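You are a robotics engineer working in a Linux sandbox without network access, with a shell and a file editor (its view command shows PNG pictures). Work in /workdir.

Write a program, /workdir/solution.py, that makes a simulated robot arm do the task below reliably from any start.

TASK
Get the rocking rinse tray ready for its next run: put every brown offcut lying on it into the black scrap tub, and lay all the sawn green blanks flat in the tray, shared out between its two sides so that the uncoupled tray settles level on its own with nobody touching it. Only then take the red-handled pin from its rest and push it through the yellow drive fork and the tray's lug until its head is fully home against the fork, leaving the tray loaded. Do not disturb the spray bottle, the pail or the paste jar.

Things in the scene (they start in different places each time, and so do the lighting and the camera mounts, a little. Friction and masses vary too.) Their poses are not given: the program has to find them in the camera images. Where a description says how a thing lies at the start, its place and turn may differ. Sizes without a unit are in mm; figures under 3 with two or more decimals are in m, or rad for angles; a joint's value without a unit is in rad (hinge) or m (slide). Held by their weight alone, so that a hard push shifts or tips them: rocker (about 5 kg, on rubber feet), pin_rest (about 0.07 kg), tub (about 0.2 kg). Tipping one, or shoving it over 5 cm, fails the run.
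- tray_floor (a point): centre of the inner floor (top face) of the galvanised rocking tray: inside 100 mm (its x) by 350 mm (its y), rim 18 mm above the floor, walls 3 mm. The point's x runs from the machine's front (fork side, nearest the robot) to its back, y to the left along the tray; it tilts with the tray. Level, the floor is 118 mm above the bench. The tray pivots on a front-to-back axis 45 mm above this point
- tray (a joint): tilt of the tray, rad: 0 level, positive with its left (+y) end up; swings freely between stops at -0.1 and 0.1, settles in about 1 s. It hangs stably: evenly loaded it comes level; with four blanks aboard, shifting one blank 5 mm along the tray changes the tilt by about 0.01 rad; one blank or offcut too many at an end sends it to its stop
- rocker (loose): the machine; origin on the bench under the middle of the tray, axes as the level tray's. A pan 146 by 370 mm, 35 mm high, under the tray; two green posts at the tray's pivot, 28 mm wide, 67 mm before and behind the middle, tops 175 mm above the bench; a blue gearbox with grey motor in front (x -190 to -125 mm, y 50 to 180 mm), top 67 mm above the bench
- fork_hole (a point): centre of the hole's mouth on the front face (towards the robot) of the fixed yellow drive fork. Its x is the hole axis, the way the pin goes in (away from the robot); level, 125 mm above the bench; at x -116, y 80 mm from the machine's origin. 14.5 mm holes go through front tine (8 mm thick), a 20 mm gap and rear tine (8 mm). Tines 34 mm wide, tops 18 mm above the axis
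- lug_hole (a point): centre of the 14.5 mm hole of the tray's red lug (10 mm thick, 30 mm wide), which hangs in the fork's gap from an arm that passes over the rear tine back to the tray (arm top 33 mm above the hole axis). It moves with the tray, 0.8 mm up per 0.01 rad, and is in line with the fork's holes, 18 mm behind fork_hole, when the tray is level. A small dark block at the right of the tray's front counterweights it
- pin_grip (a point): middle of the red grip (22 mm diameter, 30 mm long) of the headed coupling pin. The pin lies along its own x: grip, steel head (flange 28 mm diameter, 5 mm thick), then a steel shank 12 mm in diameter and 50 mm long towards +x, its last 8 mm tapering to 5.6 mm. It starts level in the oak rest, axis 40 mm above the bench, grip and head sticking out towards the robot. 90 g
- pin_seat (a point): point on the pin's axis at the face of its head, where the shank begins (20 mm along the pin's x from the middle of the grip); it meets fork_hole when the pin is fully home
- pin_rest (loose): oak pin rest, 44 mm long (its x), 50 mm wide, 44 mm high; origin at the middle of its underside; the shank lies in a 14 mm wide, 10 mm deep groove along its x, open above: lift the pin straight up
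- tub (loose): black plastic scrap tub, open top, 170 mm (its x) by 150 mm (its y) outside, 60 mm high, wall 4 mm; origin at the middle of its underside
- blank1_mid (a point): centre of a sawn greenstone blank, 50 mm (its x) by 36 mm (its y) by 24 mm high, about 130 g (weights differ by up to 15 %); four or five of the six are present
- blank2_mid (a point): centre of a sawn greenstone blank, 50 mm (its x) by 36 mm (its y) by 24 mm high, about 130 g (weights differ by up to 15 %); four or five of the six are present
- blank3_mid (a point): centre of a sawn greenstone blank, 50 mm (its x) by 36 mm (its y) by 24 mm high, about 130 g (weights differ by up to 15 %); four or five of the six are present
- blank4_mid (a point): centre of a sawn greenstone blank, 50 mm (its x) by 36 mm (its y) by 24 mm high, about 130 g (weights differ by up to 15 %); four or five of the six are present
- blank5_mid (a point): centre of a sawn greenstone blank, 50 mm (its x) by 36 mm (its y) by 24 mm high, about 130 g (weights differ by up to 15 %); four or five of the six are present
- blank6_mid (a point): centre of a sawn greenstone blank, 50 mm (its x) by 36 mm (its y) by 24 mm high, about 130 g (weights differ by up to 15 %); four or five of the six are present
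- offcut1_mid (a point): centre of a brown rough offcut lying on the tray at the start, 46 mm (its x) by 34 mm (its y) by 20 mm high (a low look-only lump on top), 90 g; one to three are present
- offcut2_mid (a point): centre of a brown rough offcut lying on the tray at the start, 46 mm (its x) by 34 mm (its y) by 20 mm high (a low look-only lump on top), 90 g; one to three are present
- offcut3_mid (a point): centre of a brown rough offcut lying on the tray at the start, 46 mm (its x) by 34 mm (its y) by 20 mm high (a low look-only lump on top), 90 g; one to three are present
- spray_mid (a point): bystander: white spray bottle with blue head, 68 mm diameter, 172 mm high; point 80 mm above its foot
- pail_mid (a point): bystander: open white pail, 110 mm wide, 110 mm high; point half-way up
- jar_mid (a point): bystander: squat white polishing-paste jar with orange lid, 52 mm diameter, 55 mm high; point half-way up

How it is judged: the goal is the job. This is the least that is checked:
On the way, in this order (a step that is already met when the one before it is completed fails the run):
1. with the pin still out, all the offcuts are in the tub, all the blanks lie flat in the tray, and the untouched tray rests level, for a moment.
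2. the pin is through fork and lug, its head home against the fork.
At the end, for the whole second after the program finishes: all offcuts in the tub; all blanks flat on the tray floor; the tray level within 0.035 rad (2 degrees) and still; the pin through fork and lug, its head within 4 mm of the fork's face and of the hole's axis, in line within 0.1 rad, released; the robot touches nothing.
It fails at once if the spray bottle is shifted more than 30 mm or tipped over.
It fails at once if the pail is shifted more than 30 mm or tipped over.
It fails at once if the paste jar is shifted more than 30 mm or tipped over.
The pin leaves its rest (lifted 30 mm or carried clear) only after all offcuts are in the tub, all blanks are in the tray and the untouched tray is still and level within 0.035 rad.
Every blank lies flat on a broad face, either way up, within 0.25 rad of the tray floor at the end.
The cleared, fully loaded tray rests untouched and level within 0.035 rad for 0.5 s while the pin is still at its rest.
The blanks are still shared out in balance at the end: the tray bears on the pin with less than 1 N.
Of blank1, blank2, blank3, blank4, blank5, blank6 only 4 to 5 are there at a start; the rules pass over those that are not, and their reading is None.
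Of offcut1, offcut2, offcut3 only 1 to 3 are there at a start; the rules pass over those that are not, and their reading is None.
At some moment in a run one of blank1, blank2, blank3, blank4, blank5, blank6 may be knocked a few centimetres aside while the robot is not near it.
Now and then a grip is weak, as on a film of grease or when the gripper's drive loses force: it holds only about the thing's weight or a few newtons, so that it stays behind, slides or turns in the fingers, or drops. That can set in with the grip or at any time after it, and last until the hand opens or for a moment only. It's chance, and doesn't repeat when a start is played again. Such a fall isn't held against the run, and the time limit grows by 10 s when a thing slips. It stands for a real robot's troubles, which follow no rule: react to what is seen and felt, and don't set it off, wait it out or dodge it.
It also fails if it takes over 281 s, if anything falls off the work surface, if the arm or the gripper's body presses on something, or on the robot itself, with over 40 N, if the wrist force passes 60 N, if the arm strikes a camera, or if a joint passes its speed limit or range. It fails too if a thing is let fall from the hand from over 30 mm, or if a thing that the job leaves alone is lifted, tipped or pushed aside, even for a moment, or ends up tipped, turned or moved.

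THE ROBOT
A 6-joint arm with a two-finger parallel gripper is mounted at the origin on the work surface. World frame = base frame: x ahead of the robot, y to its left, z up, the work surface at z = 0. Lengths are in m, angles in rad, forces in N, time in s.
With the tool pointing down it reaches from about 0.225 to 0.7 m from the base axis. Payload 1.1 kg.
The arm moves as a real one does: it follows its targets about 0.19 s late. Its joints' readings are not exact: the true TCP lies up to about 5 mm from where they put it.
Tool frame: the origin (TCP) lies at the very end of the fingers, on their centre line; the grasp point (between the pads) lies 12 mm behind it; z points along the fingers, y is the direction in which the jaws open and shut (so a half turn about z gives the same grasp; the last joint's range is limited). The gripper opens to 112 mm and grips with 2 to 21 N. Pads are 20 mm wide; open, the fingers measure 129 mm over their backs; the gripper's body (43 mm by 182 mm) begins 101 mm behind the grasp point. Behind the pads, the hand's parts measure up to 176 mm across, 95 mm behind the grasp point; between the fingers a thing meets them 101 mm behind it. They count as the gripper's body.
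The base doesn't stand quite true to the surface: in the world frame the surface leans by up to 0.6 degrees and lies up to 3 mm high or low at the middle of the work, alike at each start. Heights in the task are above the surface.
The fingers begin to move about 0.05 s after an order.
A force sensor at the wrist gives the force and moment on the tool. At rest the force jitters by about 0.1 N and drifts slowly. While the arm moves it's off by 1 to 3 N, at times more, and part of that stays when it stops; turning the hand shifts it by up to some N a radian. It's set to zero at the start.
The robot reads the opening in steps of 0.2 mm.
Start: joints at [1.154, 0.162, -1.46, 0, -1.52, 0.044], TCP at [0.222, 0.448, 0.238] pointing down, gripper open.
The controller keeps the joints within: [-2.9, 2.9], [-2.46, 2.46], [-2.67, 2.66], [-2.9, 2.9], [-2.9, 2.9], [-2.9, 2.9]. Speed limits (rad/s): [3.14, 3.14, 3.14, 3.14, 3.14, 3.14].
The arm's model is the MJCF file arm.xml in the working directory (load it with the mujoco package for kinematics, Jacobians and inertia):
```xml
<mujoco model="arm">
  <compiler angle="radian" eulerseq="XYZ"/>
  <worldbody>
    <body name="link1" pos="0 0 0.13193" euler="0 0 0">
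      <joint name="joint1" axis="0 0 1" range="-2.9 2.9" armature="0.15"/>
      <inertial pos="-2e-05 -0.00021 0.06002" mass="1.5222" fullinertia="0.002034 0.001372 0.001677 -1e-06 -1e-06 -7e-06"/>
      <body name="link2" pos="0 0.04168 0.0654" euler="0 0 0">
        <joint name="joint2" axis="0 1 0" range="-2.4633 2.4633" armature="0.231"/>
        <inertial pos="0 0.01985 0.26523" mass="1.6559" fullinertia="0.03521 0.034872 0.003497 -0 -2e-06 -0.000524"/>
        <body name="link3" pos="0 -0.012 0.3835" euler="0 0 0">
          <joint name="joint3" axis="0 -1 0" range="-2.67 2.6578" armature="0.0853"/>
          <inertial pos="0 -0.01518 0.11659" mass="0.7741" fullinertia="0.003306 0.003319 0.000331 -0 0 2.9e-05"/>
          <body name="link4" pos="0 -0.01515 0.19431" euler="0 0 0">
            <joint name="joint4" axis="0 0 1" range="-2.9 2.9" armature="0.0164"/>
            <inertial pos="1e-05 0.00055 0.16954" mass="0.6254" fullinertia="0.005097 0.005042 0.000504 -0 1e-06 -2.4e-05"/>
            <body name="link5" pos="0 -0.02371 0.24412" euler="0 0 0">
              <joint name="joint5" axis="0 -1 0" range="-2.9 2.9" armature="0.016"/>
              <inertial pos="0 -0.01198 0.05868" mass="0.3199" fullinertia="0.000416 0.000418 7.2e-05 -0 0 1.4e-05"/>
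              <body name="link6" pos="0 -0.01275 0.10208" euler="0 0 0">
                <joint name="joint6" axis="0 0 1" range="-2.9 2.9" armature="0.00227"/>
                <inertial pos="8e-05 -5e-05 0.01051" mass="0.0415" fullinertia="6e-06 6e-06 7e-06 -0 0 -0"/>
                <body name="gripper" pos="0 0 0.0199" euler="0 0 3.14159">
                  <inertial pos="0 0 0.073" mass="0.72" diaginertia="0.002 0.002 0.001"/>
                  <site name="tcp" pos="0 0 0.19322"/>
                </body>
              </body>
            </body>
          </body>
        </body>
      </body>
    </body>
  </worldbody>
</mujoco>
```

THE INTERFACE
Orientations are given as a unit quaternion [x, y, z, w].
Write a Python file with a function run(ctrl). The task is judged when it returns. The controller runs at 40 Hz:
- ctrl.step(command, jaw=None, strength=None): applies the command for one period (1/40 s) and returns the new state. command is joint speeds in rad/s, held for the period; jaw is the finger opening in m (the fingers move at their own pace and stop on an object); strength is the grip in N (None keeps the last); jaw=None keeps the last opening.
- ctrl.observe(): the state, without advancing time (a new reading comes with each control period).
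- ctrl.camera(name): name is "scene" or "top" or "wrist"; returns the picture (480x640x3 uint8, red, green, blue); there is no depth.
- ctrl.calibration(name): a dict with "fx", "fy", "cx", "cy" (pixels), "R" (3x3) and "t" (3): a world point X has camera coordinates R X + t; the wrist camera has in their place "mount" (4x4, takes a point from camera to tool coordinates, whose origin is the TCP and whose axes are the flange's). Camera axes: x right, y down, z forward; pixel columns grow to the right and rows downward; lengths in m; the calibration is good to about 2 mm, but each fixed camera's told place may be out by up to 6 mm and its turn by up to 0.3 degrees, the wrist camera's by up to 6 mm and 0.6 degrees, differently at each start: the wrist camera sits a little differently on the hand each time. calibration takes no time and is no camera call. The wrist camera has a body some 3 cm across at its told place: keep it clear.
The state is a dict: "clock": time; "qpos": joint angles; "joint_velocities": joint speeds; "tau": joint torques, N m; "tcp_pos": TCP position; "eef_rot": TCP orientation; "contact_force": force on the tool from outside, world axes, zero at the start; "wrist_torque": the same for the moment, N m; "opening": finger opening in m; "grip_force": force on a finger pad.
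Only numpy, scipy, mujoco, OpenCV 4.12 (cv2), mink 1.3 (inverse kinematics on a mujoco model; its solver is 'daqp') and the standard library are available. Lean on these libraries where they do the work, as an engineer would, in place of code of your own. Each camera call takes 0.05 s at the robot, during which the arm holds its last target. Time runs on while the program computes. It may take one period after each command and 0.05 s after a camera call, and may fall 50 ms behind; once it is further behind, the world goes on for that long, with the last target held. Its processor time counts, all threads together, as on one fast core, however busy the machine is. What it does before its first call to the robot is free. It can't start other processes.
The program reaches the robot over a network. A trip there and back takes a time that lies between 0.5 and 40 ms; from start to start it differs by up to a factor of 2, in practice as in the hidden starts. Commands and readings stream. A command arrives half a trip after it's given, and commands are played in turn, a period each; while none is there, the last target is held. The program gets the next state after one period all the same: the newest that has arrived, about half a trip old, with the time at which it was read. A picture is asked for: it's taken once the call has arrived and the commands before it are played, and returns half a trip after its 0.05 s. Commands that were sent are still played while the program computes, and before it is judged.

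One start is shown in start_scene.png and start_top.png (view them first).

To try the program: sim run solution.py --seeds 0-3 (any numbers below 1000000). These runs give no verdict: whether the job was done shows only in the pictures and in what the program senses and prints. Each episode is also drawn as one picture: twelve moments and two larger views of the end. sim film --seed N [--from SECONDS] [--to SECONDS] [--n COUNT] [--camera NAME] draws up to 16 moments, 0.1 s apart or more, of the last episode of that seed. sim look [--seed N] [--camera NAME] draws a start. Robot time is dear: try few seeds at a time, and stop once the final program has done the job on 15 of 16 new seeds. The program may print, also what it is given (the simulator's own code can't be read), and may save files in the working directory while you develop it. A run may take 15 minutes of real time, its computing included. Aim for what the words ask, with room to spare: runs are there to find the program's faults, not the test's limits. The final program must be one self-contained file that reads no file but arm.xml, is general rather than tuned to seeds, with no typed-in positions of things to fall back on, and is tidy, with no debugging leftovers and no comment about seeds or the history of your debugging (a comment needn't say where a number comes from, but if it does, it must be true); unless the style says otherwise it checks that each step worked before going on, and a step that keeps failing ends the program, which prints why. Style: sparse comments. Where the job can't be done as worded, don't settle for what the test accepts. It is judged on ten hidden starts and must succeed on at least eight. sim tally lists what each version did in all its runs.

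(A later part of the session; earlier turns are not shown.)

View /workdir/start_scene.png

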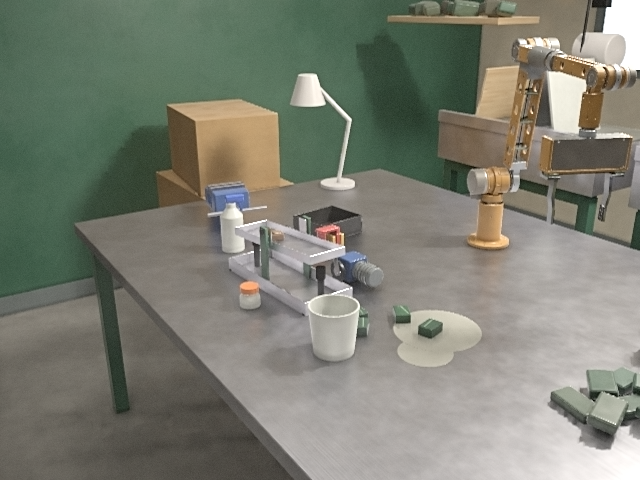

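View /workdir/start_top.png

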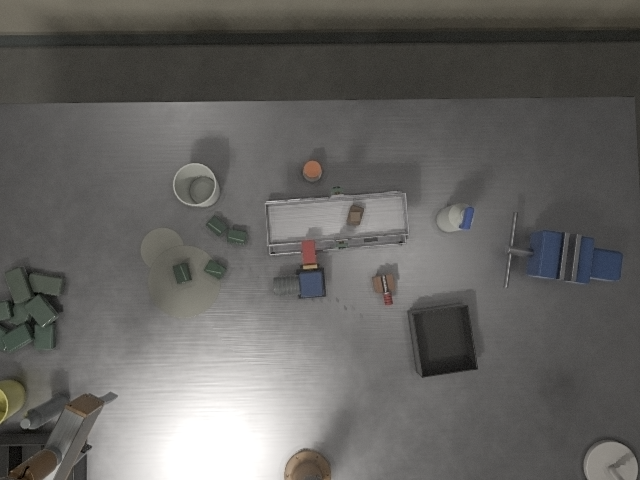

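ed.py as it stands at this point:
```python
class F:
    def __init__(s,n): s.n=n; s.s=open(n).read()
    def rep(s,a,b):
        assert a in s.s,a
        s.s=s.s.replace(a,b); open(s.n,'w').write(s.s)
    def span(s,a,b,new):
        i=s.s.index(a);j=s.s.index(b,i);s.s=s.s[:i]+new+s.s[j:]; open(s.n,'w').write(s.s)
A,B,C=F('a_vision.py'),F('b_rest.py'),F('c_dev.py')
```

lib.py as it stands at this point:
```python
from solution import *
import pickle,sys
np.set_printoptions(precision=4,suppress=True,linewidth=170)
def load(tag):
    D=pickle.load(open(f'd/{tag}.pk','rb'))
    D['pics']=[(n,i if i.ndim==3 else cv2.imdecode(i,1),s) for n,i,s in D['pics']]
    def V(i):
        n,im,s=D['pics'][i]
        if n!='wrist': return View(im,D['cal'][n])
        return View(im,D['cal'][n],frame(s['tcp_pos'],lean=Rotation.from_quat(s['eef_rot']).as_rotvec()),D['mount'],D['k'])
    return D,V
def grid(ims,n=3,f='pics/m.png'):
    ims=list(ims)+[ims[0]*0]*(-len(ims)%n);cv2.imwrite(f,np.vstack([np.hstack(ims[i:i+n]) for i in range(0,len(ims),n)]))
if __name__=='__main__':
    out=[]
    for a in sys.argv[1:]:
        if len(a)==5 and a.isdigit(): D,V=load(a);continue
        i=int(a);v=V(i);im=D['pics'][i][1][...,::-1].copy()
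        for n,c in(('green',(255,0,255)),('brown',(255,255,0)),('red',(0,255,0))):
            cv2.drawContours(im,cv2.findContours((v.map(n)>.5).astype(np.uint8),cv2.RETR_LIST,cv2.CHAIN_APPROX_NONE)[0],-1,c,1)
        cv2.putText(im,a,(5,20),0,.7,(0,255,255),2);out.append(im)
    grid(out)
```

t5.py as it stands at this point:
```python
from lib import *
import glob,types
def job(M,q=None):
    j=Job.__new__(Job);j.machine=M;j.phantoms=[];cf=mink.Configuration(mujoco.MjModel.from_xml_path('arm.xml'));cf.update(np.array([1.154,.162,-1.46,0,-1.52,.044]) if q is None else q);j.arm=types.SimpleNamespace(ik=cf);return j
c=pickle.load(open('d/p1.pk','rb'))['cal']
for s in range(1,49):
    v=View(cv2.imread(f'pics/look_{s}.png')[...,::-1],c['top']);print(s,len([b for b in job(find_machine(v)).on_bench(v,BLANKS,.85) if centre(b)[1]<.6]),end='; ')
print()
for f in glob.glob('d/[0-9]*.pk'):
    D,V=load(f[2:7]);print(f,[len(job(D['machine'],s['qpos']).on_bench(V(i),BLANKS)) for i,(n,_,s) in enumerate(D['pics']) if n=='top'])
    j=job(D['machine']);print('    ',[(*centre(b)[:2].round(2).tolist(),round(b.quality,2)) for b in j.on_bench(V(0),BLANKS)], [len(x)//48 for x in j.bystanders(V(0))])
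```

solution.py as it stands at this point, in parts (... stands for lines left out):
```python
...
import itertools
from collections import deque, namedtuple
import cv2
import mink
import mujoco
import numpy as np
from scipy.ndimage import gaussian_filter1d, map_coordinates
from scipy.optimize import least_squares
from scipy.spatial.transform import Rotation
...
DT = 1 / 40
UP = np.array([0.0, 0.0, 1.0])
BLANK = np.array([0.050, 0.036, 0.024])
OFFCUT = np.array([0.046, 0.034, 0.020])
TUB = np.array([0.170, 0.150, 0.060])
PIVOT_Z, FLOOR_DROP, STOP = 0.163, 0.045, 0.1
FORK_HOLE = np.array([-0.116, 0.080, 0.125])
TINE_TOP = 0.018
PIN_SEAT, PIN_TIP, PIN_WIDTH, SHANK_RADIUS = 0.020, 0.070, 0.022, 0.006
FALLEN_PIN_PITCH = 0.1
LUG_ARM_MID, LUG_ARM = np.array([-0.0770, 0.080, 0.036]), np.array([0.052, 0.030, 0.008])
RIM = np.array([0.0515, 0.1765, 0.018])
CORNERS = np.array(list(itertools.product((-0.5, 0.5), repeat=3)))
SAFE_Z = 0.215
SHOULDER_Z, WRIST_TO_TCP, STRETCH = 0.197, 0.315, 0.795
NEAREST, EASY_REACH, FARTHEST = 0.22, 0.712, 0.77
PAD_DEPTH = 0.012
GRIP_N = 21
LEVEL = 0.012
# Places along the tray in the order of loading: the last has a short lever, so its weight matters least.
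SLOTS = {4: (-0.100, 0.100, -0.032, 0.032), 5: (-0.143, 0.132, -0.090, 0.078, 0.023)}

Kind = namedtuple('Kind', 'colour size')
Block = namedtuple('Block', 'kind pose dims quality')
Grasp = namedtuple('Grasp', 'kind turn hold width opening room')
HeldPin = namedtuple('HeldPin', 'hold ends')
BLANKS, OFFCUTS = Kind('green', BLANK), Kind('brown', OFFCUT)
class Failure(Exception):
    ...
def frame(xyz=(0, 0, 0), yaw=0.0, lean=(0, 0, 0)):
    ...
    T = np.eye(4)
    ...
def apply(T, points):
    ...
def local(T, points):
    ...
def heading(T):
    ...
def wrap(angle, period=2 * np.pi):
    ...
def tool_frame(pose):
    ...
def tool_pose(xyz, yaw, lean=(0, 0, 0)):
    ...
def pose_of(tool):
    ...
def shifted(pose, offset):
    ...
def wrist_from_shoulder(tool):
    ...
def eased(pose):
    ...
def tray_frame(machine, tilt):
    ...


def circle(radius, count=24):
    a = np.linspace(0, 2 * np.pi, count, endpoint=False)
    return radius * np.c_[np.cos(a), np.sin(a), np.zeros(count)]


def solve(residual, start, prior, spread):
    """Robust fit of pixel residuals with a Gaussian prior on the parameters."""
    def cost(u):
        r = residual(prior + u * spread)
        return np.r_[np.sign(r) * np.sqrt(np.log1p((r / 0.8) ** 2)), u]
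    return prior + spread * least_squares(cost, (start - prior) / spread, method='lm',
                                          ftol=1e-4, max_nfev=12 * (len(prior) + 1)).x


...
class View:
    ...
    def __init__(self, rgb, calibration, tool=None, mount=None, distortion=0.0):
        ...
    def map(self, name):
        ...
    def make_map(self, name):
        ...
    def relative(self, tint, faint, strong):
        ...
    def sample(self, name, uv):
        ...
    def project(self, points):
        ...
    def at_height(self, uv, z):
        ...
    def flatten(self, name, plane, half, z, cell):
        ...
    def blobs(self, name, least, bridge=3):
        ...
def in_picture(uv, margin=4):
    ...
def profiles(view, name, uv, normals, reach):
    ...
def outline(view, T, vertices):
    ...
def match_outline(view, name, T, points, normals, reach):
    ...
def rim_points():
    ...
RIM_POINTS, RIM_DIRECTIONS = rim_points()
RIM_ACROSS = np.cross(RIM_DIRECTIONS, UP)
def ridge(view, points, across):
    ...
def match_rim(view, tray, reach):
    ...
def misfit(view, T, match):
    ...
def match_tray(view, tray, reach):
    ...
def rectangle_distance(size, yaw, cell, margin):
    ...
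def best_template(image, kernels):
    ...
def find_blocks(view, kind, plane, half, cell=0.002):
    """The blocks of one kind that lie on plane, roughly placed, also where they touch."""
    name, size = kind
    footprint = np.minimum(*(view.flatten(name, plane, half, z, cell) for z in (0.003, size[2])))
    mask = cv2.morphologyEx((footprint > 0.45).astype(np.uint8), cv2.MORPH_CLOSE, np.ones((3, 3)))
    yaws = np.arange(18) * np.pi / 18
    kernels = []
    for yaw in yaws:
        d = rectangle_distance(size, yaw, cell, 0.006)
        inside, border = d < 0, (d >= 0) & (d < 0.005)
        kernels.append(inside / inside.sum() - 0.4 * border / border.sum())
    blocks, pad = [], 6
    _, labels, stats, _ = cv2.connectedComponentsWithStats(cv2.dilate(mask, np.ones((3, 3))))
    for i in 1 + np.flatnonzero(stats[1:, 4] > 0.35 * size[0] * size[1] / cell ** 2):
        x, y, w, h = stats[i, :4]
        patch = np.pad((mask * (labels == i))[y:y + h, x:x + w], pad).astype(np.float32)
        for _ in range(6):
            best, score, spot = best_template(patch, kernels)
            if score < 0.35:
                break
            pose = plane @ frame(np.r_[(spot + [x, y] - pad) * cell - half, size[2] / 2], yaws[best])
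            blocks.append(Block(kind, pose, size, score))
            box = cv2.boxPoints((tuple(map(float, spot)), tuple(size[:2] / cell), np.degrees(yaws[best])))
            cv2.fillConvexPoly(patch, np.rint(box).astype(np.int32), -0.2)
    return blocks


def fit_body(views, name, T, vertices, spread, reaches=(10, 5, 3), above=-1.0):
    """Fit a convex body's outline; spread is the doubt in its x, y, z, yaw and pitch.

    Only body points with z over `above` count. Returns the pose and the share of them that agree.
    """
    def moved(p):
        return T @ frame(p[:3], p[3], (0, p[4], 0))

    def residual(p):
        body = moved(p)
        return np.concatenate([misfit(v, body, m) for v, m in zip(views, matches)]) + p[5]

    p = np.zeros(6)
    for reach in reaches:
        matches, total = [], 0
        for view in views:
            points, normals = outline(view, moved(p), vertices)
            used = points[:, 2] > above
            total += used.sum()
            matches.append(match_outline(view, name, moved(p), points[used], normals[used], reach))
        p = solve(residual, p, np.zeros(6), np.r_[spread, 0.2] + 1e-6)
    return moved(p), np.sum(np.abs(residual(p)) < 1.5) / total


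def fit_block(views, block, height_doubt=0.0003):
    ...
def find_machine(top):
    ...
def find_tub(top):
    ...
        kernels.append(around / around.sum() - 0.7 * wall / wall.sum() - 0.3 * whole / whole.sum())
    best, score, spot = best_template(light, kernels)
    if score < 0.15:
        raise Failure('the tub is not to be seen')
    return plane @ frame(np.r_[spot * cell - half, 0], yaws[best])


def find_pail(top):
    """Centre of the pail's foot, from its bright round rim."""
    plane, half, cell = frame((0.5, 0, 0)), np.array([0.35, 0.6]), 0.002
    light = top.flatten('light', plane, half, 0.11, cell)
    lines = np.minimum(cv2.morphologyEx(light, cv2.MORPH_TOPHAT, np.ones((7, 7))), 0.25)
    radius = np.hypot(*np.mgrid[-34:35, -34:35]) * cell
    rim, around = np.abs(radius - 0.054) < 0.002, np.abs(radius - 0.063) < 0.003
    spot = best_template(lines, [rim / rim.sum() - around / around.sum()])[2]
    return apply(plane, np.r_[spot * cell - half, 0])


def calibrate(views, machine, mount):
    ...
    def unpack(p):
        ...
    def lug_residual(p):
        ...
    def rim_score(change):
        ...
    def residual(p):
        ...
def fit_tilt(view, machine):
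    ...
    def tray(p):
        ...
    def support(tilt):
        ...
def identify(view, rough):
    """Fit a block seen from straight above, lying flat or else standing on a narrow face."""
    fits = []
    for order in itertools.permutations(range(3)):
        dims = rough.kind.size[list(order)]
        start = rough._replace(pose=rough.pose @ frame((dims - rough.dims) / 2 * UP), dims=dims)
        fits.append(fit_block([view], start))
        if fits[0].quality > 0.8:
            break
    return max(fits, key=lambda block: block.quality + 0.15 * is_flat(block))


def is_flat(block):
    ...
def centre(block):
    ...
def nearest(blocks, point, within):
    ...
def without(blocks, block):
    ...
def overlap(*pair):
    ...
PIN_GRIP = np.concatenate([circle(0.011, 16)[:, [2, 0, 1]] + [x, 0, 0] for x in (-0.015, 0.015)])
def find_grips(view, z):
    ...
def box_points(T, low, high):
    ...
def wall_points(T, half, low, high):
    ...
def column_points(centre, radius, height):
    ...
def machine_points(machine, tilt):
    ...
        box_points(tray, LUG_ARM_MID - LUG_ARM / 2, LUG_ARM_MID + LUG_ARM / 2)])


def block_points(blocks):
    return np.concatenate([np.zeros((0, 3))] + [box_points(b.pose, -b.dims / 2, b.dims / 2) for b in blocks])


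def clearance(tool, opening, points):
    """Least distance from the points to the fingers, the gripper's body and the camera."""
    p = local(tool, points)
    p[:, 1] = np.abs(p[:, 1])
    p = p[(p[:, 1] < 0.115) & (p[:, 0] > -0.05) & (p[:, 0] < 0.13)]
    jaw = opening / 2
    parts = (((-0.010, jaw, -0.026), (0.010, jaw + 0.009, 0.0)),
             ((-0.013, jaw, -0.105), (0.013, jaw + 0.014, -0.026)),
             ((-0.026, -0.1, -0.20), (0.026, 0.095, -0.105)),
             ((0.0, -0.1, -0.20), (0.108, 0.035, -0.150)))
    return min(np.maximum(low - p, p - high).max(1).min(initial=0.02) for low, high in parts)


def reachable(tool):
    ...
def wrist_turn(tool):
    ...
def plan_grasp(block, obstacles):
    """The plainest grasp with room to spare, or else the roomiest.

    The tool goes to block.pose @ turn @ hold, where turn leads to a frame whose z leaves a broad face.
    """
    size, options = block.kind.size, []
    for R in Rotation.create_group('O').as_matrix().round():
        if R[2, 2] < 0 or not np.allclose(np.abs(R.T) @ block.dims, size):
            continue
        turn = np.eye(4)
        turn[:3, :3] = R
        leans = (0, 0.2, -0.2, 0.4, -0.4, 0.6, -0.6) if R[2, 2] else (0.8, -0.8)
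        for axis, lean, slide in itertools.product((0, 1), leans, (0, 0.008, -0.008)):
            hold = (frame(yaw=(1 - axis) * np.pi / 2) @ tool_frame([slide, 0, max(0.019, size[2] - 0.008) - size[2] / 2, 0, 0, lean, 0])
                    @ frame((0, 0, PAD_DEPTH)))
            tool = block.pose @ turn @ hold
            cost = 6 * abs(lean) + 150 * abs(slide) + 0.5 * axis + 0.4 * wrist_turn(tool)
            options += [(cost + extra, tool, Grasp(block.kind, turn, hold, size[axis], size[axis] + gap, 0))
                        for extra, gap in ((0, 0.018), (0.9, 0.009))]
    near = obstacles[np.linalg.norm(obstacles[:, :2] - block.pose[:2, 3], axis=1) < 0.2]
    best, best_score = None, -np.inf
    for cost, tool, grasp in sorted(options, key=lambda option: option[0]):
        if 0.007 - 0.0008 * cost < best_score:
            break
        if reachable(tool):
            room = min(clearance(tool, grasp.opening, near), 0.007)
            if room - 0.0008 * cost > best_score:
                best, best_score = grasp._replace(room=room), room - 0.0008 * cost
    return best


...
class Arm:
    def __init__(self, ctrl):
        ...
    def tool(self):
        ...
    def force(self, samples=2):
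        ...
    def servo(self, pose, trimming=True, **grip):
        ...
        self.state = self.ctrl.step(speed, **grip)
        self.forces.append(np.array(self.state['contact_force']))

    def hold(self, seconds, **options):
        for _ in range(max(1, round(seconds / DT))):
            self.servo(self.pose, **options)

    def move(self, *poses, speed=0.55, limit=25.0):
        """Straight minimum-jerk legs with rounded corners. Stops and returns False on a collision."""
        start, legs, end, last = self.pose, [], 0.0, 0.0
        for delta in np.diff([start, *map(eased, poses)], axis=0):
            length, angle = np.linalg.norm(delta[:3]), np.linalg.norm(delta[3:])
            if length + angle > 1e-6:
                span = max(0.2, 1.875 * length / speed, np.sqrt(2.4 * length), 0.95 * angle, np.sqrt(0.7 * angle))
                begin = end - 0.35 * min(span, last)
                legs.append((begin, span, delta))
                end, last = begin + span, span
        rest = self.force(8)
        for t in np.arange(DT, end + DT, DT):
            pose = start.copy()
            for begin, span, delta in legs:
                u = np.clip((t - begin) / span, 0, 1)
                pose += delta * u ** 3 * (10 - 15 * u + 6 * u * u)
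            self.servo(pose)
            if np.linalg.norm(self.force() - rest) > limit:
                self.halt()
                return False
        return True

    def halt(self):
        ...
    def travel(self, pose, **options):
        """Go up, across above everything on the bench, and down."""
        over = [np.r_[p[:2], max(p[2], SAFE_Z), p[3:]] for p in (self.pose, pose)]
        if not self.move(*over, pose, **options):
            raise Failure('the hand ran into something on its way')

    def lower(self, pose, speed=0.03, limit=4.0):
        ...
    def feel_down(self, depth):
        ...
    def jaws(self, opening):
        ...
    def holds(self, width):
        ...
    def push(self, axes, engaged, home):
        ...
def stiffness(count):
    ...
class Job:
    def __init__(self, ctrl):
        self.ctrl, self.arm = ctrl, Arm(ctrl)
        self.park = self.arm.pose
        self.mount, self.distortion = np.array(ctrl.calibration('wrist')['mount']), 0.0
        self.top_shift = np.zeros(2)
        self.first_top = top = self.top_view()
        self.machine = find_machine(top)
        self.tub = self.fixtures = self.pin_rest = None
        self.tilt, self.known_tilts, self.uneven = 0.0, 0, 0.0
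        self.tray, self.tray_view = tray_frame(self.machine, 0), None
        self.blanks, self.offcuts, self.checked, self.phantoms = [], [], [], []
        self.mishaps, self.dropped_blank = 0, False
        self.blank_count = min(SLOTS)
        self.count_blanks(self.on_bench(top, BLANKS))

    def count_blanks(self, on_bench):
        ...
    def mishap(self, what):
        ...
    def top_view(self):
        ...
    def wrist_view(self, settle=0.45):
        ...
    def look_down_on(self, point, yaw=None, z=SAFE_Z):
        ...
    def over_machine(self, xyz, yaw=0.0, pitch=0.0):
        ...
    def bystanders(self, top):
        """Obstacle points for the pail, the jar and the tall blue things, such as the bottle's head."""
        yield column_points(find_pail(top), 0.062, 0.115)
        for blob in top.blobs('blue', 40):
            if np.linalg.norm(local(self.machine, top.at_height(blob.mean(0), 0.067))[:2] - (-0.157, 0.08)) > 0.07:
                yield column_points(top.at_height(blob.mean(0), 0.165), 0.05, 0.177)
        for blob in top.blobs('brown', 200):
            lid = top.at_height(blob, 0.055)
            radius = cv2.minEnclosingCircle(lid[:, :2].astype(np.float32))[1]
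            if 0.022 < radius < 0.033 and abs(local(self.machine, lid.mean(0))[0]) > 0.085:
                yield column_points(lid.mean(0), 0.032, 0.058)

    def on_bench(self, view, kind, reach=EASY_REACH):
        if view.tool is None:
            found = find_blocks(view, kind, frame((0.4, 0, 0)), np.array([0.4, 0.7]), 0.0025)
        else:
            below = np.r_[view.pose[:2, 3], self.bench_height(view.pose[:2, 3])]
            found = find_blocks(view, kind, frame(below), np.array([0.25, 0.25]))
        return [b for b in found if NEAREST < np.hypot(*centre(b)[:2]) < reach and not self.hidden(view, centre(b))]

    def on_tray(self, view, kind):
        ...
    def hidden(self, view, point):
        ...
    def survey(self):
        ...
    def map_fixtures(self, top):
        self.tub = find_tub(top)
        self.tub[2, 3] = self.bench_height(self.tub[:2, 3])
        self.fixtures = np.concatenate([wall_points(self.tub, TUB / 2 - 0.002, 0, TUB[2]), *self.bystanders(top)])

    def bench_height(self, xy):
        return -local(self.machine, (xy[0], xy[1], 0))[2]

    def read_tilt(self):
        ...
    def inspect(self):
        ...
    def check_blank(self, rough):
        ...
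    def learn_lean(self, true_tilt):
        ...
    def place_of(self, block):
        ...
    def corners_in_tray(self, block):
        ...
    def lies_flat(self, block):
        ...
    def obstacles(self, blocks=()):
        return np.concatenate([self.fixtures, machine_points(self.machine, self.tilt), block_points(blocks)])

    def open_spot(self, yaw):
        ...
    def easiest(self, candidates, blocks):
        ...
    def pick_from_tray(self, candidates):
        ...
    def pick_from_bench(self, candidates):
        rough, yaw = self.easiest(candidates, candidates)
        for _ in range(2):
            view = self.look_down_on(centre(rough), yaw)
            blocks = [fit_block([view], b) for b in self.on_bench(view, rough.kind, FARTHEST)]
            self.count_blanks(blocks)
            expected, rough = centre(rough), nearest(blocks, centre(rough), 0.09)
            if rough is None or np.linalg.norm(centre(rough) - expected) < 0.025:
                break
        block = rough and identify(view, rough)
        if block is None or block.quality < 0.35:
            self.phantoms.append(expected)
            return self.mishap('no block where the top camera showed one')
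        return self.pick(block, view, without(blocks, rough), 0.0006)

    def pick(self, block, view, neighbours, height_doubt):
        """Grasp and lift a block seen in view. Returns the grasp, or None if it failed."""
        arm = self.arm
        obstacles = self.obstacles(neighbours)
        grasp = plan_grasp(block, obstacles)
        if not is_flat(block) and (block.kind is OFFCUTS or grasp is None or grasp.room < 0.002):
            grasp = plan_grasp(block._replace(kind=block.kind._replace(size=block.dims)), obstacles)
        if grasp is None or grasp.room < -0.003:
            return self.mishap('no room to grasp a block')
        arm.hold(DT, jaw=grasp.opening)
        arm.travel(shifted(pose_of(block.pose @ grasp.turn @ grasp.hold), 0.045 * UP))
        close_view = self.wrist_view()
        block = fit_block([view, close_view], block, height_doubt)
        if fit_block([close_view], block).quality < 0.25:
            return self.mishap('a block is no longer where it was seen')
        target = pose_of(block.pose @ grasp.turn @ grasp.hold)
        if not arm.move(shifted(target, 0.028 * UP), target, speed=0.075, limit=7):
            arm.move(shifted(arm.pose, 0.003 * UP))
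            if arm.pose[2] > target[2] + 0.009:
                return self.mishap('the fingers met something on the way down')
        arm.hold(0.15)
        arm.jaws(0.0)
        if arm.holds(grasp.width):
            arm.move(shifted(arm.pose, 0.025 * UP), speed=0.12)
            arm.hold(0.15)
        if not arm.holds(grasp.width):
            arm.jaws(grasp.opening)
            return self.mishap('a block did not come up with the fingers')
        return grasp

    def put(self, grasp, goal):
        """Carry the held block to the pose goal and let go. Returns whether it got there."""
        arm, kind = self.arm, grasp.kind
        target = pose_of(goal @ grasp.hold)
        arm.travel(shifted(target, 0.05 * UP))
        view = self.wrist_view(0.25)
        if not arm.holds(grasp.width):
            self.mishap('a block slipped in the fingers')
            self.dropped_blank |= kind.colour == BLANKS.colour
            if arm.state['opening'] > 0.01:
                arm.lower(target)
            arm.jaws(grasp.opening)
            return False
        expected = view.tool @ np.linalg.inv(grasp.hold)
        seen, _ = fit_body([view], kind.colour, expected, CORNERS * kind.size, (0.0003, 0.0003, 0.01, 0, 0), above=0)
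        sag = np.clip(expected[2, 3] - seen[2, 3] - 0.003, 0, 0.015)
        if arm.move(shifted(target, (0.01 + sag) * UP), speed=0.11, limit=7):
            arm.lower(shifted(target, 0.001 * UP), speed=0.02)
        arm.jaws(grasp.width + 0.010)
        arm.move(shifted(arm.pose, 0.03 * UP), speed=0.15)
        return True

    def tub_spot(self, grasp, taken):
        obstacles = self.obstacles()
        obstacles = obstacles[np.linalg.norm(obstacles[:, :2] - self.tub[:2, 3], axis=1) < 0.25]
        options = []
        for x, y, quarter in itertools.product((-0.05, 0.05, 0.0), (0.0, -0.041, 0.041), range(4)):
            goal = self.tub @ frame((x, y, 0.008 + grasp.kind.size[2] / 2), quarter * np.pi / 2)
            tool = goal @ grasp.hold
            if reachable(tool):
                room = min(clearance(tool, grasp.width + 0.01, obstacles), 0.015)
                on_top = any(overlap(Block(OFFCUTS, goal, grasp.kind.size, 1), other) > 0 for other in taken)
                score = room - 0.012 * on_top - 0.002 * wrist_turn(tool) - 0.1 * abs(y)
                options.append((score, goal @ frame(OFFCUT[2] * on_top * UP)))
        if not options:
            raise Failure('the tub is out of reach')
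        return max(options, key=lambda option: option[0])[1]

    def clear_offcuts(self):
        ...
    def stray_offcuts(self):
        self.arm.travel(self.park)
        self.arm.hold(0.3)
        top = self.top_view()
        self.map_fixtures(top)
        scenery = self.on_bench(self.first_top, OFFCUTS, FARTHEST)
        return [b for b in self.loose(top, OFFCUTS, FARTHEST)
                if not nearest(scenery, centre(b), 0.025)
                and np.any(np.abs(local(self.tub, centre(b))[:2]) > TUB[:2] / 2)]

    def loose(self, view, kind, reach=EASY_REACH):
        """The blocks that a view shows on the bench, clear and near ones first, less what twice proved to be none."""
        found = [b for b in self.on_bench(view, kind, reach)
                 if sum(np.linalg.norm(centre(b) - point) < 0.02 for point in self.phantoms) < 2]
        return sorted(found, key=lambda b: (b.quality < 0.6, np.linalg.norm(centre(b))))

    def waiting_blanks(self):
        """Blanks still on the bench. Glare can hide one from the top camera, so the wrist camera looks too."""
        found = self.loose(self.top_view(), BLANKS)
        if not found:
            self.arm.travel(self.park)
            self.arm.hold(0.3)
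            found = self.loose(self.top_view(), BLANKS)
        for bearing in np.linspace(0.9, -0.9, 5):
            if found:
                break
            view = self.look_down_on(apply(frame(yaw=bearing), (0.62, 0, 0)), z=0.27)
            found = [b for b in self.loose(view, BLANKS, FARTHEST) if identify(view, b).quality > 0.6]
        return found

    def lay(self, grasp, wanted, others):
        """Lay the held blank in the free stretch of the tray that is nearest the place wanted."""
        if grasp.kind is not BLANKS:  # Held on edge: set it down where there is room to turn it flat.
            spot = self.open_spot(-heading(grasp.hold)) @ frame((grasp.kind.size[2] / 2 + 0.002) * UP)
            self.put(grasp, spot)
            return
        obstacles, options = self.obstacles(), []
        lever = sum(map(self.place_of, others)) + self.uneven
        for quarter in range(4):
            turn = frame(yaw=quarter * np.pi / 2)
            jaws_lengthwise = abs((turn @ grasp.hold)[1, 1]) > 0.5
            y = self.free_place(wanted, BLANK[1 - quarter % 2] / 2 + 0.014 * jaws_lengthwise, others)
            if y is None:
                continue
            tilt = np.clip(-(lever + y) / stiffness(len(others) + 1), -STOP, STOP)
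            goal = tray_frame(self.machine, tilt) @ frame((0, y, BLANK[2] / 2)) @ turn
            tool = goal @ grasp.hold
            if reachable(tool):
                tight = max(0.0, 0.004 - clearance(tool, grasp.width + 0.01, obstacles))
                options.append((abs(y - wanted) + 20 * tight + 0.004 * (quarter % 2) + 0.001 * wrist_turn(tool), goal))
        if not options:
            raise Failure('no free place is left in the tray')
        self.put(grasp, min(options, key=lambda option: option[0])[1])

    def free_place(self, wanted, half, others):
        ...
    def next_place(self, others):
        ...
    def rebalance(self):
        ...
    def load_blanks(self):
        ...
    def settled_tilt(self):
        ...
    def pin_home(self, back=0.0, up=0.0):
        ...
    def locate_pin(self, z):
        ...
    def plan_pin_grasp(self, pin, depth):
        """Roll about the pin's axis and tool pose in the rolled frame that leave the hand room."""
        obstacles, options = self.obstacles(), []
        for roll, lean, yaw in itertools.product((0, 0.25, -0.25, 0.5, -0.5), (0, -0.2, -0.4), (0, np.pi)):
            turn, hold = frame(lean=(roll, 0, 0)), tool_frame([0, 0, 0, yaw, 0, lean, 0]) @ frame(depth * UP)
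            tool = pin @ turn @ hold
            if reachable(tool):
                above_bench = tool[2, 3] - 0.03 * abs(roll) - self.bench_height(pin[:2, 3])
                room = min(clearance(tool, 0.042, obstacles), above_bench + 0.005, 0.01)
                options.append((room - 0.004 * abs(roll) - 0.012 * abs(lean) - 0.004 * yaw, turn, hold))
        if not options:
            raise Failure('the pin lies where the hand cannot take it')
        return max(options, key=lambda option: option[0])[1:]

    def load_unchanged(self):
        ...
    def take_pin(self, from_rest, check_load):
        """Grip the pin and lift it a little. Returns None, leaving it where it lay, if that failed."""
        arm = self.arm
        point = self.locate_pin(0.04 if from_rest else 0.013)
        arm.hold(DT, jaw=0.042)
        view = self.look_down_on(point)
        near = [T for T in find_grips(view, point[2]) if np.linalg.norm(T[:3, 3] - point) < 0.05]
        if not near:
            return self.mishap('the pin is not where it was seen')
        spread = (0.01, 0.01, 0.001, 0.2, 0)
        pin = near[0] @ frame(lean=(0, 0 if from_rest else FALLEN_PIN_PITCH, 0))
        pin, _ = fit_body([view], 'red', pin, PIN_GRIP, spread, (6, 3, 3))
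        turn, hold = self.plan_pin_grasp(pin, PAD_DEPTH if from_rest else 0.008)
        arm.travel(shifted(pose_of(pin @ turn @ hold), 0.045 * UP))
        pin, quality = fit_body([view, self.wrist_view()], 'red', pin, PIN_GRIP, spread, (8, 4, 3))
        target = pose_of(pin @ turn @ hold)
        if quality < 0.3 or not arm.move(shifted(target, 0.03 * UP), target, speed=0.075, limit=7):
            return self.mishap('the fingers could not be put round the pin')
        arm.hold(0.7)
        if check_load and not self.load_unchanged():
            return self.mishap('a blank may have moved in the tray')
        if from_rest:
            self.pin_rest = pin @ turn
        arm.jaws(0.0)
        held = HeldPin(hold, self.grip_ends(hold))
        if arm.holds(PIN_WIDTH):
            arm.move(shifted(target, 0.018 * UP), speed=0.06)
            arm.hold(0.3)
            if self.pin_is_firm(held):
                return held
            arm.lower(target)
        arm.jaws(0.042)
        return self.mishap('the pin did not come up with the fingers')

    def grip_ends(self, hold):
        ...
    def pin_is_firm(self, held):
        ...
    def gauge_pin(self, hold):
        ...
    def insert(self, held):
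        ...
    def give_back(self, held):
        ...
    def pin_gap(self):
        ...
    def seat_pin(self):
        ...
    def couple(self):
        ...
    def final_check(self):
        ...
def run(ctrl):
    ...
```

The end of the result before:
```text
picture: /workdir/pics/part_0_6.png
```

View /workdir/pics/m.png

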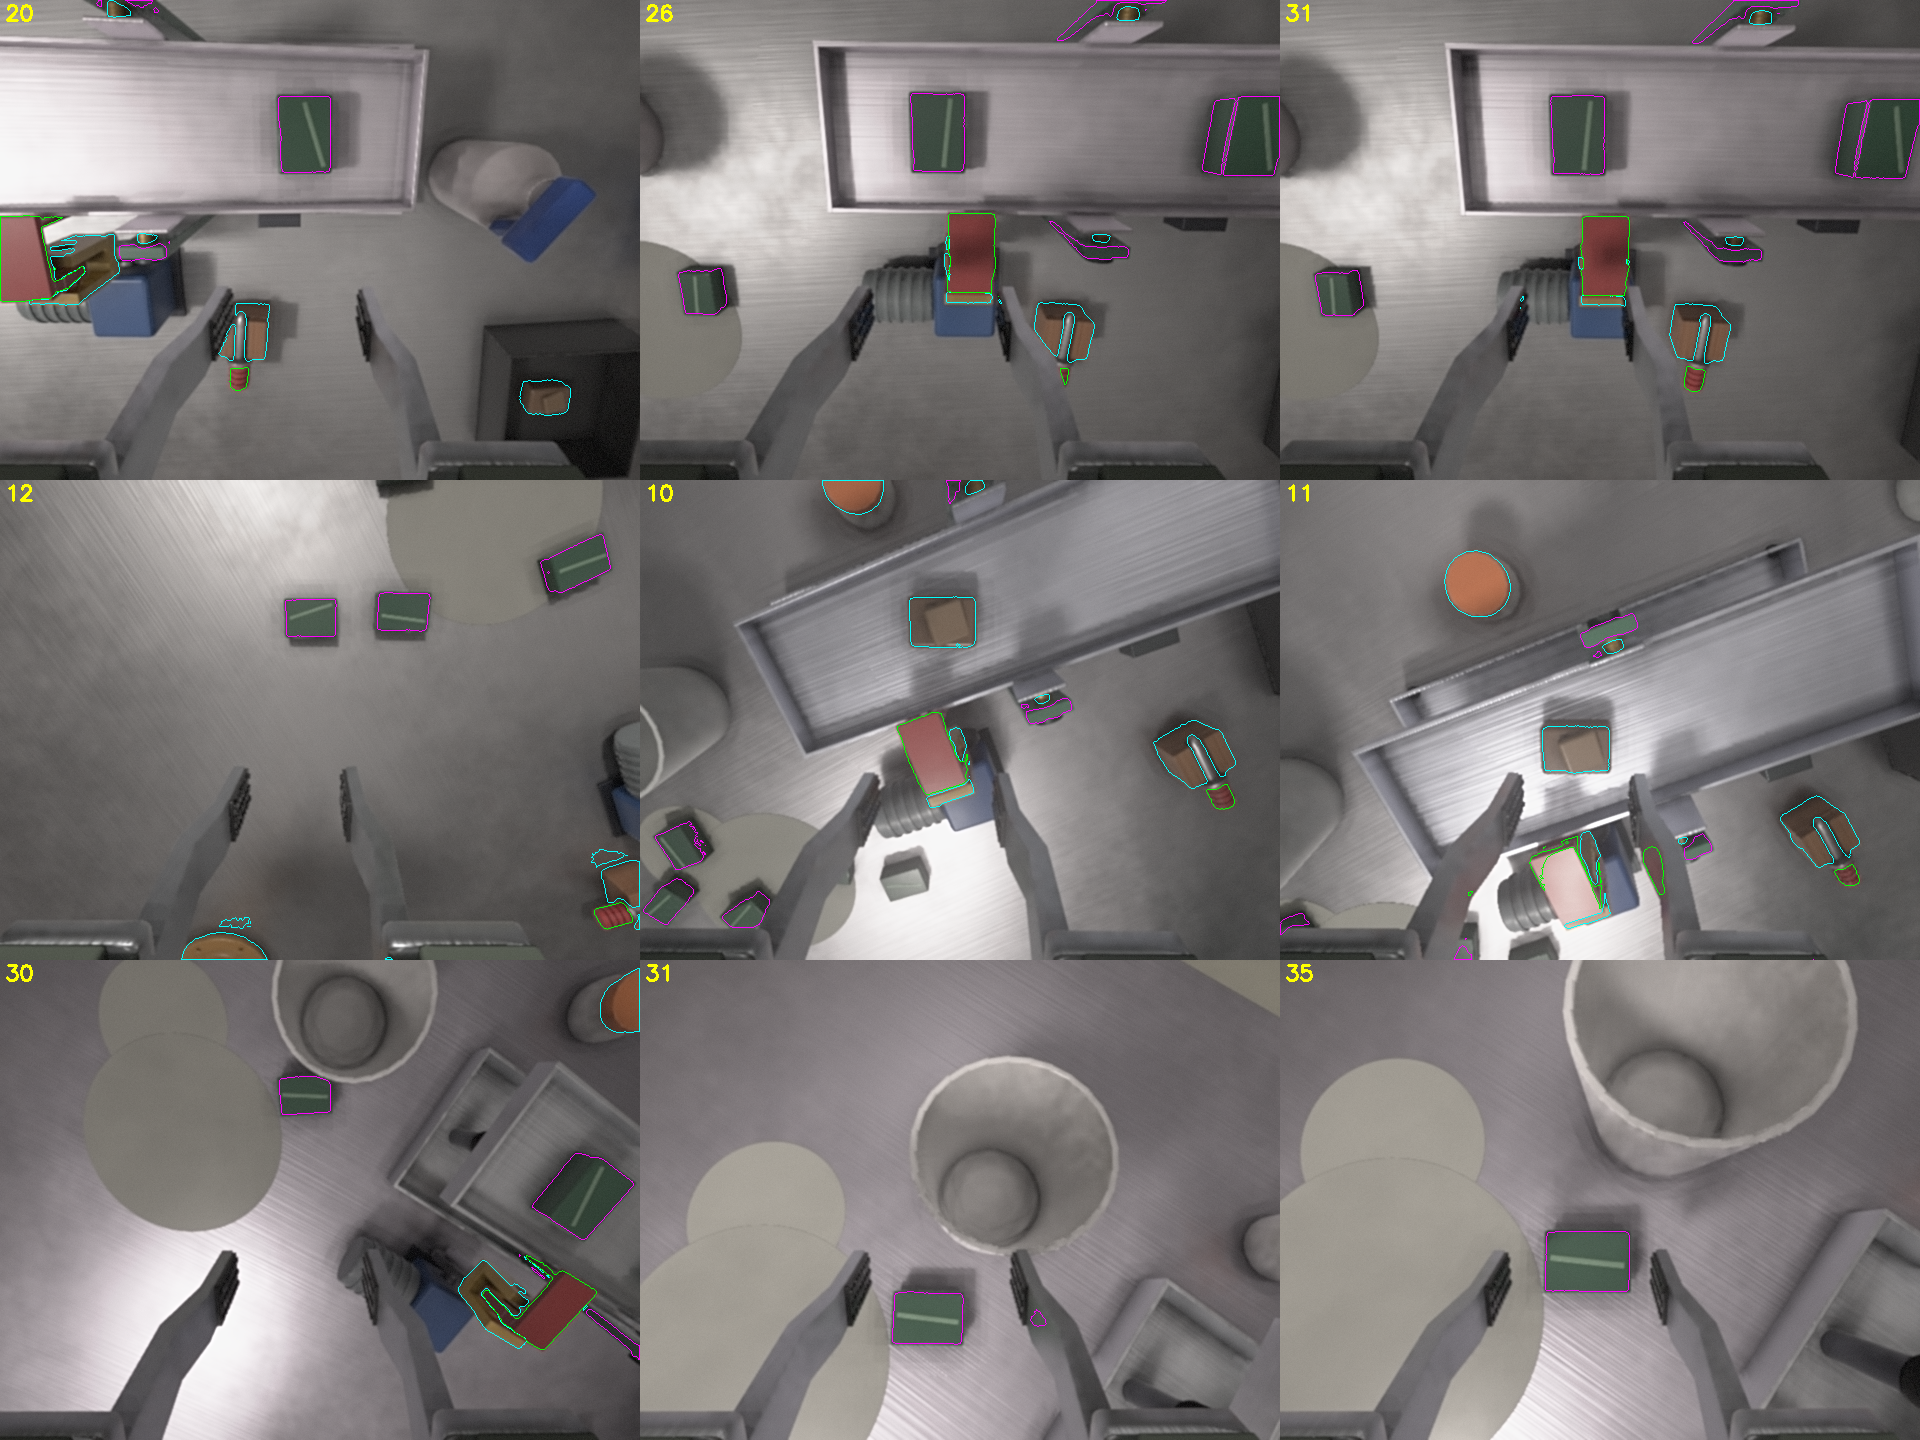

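```bash
cd /workdir; python3 - <<'E'
from ed import *
A.rep("def solve(residual, start, prior, spread):","def solve(residual, start, prior, spread, scale=0.8):");A.rep("(r / 0.8)","(r / scale)")
A.rep("zip(views, matches)]) + p[5]","zip(views, matches)]) + 2.5 * np.tanh(p[5])")
A.rep("np.r_[spread, 0.2] + 1e-6)","np.r_[spread, 0.4] + 1e-6, reach / 2.5)")
A.rep("    Only body points with z over `above` count. Returns the pose and the share of them that agree.","    The colour edge may lie evenly a pixel or two off the outline. Only body points with z over\n    `above` count. Returns the pose and the share of those points that agree with the pictures.")
A.rep('''def find_pail(top):
    """Centre of the pail's foot, from its bright round rim."""
    plane, half, cell = frame((0.5, 0, 0)), np.array([0.35, 0.6]), 0.002
    light = top.flatten(''','''def find_pail(view, around=(0.5, 0, 0), half=(0.35, 0.6)):
    """Centre of the pail's foot, from its bright round rim."""
    plane, cell = frame(around), 0.002
    light = view.flatten(''')
A.rep("    for i in 1 + np.flatnonzero(stats[1:, 4] > 0.35 * size[0] * size[1] / cell ** 2):","    areas = stats[1:, 4] * cell ** 2 / (size[0] * size[1])\n    for i in 1 + np.flatnonzero((areas > 0.35) & (areas < 9)):")
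A.rep("0.22, 0.712, 0.77","0.22, 0.72, 0.79")
B.rep("block.quality + 0.15 * is_flat(block))","block.quality + 0.18 * is_flat(block))")
B.rep("def on_bench(self, view, kind, reach=EASY_REACH):","def on_bench(self, view, kind):")
B.rep("        return [b for b in found if NEAREST < np.hypot(*centre(b)[:2]) < reach and not self.hidden(view, centre(b))]","        return [b for b in found if not self.hidden(view, centre(b))\n                and NEAREST < np.hypot(*centre(b)[:2]) < (FARTHEST if b.quality > 0.6 else EASY_REACH)]")
B.rep(", FARTHEST)",")");B.rep("kind, reach=EASY_REACH)","kind)");B.rep("kind, reach)","kind)")
B.rep("identify(view, b).quality > 0.6]","self.is_blank(view, b)]")
B.rep("self.is_blank(view, b)]","identify(view, b).quality > 0.65]")
B.rep('''def clearance(tool, opening, points):
    """Least distance from''','''def clearances(tool, opening, points):
    """Least distances from''')
B.rep("    return min(np.maximum(low - p, p - high).max(1).min(initial=0.02) for low, high in parts)","    return np.array([np.maximum(low - p, p - high).max(1).min(initial=0.02) for low, high in parts])")
B.rep('''            room = min(clearance(tool, grasp.opening, near), 0.007)
            if room - 0.0008 * cost > best_score:
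                best, best_score = grasp._replace(room=room), room - 0.0008 * cost
''','''            room = np.minimum(clearances(tool, grasp.opening, near), 0.007)
            score = np.sum(room - 0.007) - 0.0012 * cost
            if score > best_score:
                best, best_score = grasp._replace(room=room.min()), score
''')
B.rep("if 0.007 - 0.0008 * cost < best_score","if -0.0012 * cost < best_score")
B.rep("min(clearance(tool, grasp.width + 0.01, obstacles), 0.015)","min(*clearances(tool, grasp.width + 0.01, obstacles), 0.015)")
B.rep("0.004 - clearance(tool, grasp.width + 0.01, obstacles))","0.004 - clearances(tool, grasp.width + 0.01, obstacles).min())")
B.rep("min(clearance(tool, 0.042","min(*clearances(tool, 0.042")
B.rep("""            hold = (frame(yaw=(1 - axis) * np.pi / 2) @ tool_frame([slide, 0, max(0.019, size[2] - 0.008) - size[2] / 2, 0, 0, lean, 0])""","""            height = max(0.0175 + 0.003 * abs(lean), size[2] - 0.008) - size[2] / 2
            hold = (frame(yaw=(1 - axis) * np.pi / 2) @ tool_frame([slide, 0, height, 0, 0, lean, 0])""")
B.rep("        return -local(self.machine, (xy[0], xy[1], 0))[2]\n","        # The machine's measured lean is partly the arm's own error, so only half of it is believed.\n        return (self.machine[2, 3] - local(self.machine, (xy[0], xy[1], 0))[2]) / 2\n")
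B.rep("        yield column_points(find_pail(top), 0.062, 0.115)\n","");B.rep("for the pail, the jar and","for the jar and")
B.rep("        self.tub = find_tub(top)\n","        self.tub, self.pail = find_tub(top), find_pail(top)\n");B.rep("self.tub = self.fixtures =","self.tub = self.pail = self.fixtures =")
B.rep("[self.fixtures, machine_points(self.machine, self.tilt), block_points(blocks)])","[self.fixtures, column_points(self.pail, 0.061, 0.115),\n                               machine_points(self.machine, self.tilt), block_points(blocks)])")
B.rep("        return self.pick(block, view, without(blocks, rough), 0.0006)","""        if np.linalg.norm(centre(block) - self.pail) < 0.14:
            pail = find_pail(view, self.pail, (0.09, 0.09))
            if np.linalg.norm(pail - self.pail) < 0.018:
                self.pail = pail
        return self.pick(block, view, without(blocks, rough), 0.0005)""")
B.rep("def move(self, *poses, speed=0.55, limit=25.0):","def move(self, *poses, speed=0.55, limit=20.0, settle=0.0):");B.rep("np.arange(DT, end + DT, DT)","np.arange(DT, end + settle + DT, DT)")
B.rep('''        """Go up, across above everything on the bench, and down."""
        over = [np.r_[p[:2], max(p[2], SAFE_Z), p[3:]] for p in (self.pose, pose)]
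        if not self.move(*over, pose, **options):
            raise Failure('the hand ran into something on its way')
''','''        """Go up, across above everything on the bench, and down. Returns False if the way down is blocked."""
        over = [np.r_[p[:2], max(p[2], SAFE_Z), p[3:]] for p in (self.pose, pose)]
        if not self.move(*over, **options):
            raise Failure('the hand ran into something on its way')
        return pose[2] >= SAFE_Z or self.move(pose, speed=0.25, limit=8, settle=0.2)
''')
B.rep('''        arm.travel(shifted(pose_of(block.pose @ grasp.turn @ grasp.hold), 0.045 * UP))
        close_view = self.wrist_view()
''','''        if not arm.travel(shifted(pose_of(block.pose @ grasp.turn @ grasp.hold), 0.045 * UP)):
            return self.mishap('the way down to a block is blocked')
        close_view = self.wrist_view(0.3)
''')
B.rep('''        arm.travel(shifted(target, 0.05 * UP))
        view = self.wrist_view(0.25)
''','''        while not arm.travel(shifted(target, 0.05 * UP)):
            self.mishap('the way down with a block is blocked')
        view = self.wrist_view(0.1)
''')
B.rep("        arm.travel(shifted(pose_of(pin @ turn @ hold), 0.045 * UP))\n","        if not arm.travel(shifted(pose_of(pin @ turn @ hold), 0.045 * UP)):\n            return self.mishap('the way down to the pin is blocked')\n")
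E
sh mk; cat > t6.py <<'E'
exec(open('t5.py').read().split('for s in')[0])
import re
D,V=load('06335');p=find_pail(V(0))+[-.0021,.0056,0];print(p,[find_pail(V(i),p,(.09,.09)) for i in (30,31,34)],[find_pail(V(i))+[-.0021,.0056,0] for i,x in enumerate(D['pics']) if x[0]=='top'][-1])
for f in glob.glob('d/[0-9]*.pk'):
    t=f[2:7];D,V=load(t);j=job(D['machine']);print(t,[len(job(D['machine'],s['qpos']).on_bench(V(i),BLANKS)) for i,(n,_,s) in enumerate(D['pics']) if n=='top'])
    for l in open(f'd/{t}.log'):
        m=re.search(r'fit (green|brown) 2 \[(.*?)\].*pic (\d+)',l)
        if not m or (t=='17618' and int(m[3])>15): continue
        k=BLANKS if m[1]=='green' else OFFCUTS;p=np.array(m[2].split(),float);i=int(m[3]);a,b=V(i-1),V(i)
        z=j.bench_height(p) if p[2]<.05 else p[2]-k.size[2]/2
        r=nearest(find_blocks(a,k,frame([*p[:2],z]),np.array([.1,.1])),p,.03);bl=identify(a,r);b2=fit_block([a,b],bl,.0005);b3=fit_block([a,b],bl,.01)
        print('  ',m[1],i,bl.dims[2],round(bl.quality,2),centre(bl)[2].round(4),centre(b2)[2].round(4),centre(b3)[2].round(4),round(b2.quality,2),round(fit_block([b],b2).quality,2))
E
python3 t6.py; python3 lib.py 27885 38 41 44
```

View /workdir/pics/m.png

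```text
[0.6859 0.2456 0.    ] [array([0.6899, 0.2496, 0.    ]), array([0.7159, 0.2596, 0.    ]), array([0.7219, 0.2636, 0.    ])] [0.7199 0.2596 0.    ]
21669 [5, 5, 4, 3, 2, 1, 1, 1, 1]
   brown 7 0.02 0.86 0.1282 0.1277 0.1263 0.89 0.88
   brown 11 0.02 0.86 0.1288 0.1283 0.1253 0.84 0.93
   brown 15 0.02 0.86 0.119 0.1187 0.1177 0.84 0.9
   green 21 0.024 0.89 0.0103 0.0101 0.0019 0.76 0.92
   green 27 0.024 0.88 0.0097 0.0096 0.0035 0.63 0.84
   green 33 0.024 0.91 0.0091 0.008 0.0044 0.87 0.95
   green 39 0.024 0.86 0.0092 0.0089 0.0024 0.74 0.86
17618 [6]
   brown 7 0.02 0.82 0.1252 0.1246 0.123 0.82 0.81
   brown 11 0.046 0.66 0.1499 0.1499 0.1609 0.33 0.31
   brown 14 0.046 0.64 0.1505 0.1505 0.1614 0.33 0.31
63641 [3, 3, 3, 2, 1, 0, 0, 0, 0, 0, 0]
   brown 7 0.02 0.84 0.12 0.1194 0.1162 0.77 0.85
   green 13 0.024 0.86 0.0143 0.0142 0.0046 0.62 0.62
   green 17 0.024 0.86 0.0143 0.0143 0.0037 0.61 0.59
   green 23 0.024 0.86 0.0139 0.0138 0.0054 0.56 0.86
   green 28 0.024 0.88 0.1269 0.1267 0.1264 0.71 0.88
   green 33 0.05 0.62 0.1557 0.1561 0.16 0.44 0.62
   green 37 0.024 0.88 0.126 0.126 0.1262 0.8 0.8
   green 42 0.024 0.86 0.1283 0.128 0.1275 0.74 0.88
   green 47 0.024 0.95 0.114 0.114 0.127 0.84 1.0
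   green 52 0.024 0.84 0.1289 0.1287 0.1283 0.74 0.9
   green 58 0.024 0.86 0.0133 0.0131 0.008 0.6 0.78
   green 66 0.024 0.86 0.0141 0.014 0.0038 0.61 0.65
27885 [6, 6, 5, 4, 3, 3, 4, 2, 2, 2, 2]
   brown 7 0.02 0.86 0.1256 0.1251 0.124 0.87 0.89
   brown 11 0.02 0.86 0.1258 0.1256 0.1231 0.8 0.86
   brown 15 0.02 0.86 0.1173 0.117 0.1163 0.87 0.86
   green 21 0.024 0.88 0.0091 0.0086 0.0077 0.88 0.89
   green 27 0.024 0.88 0.0087 0.0076 0.0048 0.89 0.92
   green 33 0.024 0.88 0.0087 0.0082 0.0072 0.87 0.86
   green 45 0.024 0.88 0.0079 0.0073 0.0057 0.91 0.95
   green 60 0.024 0.91 0.1151 0.115 0.1135 0.8 0.58
59431 [5, 5, 4, 1, 2, 0, 1, 0, 0]
   brown 7 0.02 0.86 0.1237 0.1231 0.1212 0.84 0.87
   green 13 0.024 0.88 0.0106 0.0105 -0.0004 0.55 0.3
   green 19 0.024 0.88 0.0104 0.0094 0.0064 0.77 0.78
   green 25 0.024 0.86 0.0101 0.0099 0.001 0.61 0.73
   green 31 0.024 0.89 0.0105 0.0099 0.0071 0.86 0.95
   green 38 0.024 0.86 0.0104 0.01 0.0051 0.71 0.92
06335 [5, 5, 4, 3, 2, 2, 1, 1, 1, 1]
   brown 7 0.02 0.86 0.1267 0.1262 0.1247 0.86 0.84
   green 13 0.024 0.86 0.0099 0.0099 0.0027 0.55 0.49
   green 19 0.024 0.86 0.0097 0.0091 0.008 0.89 0.92
   green 25 0.024 0.88 0.0094 0.0101 0.0115 0.84 0.92
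   green 31 0.024 0.8 0.0101 0.01 0.0083 0.71 0.88
   green 35 0.024 0.86 0.0101 0.0099 0.0072 0.71 0.88
```

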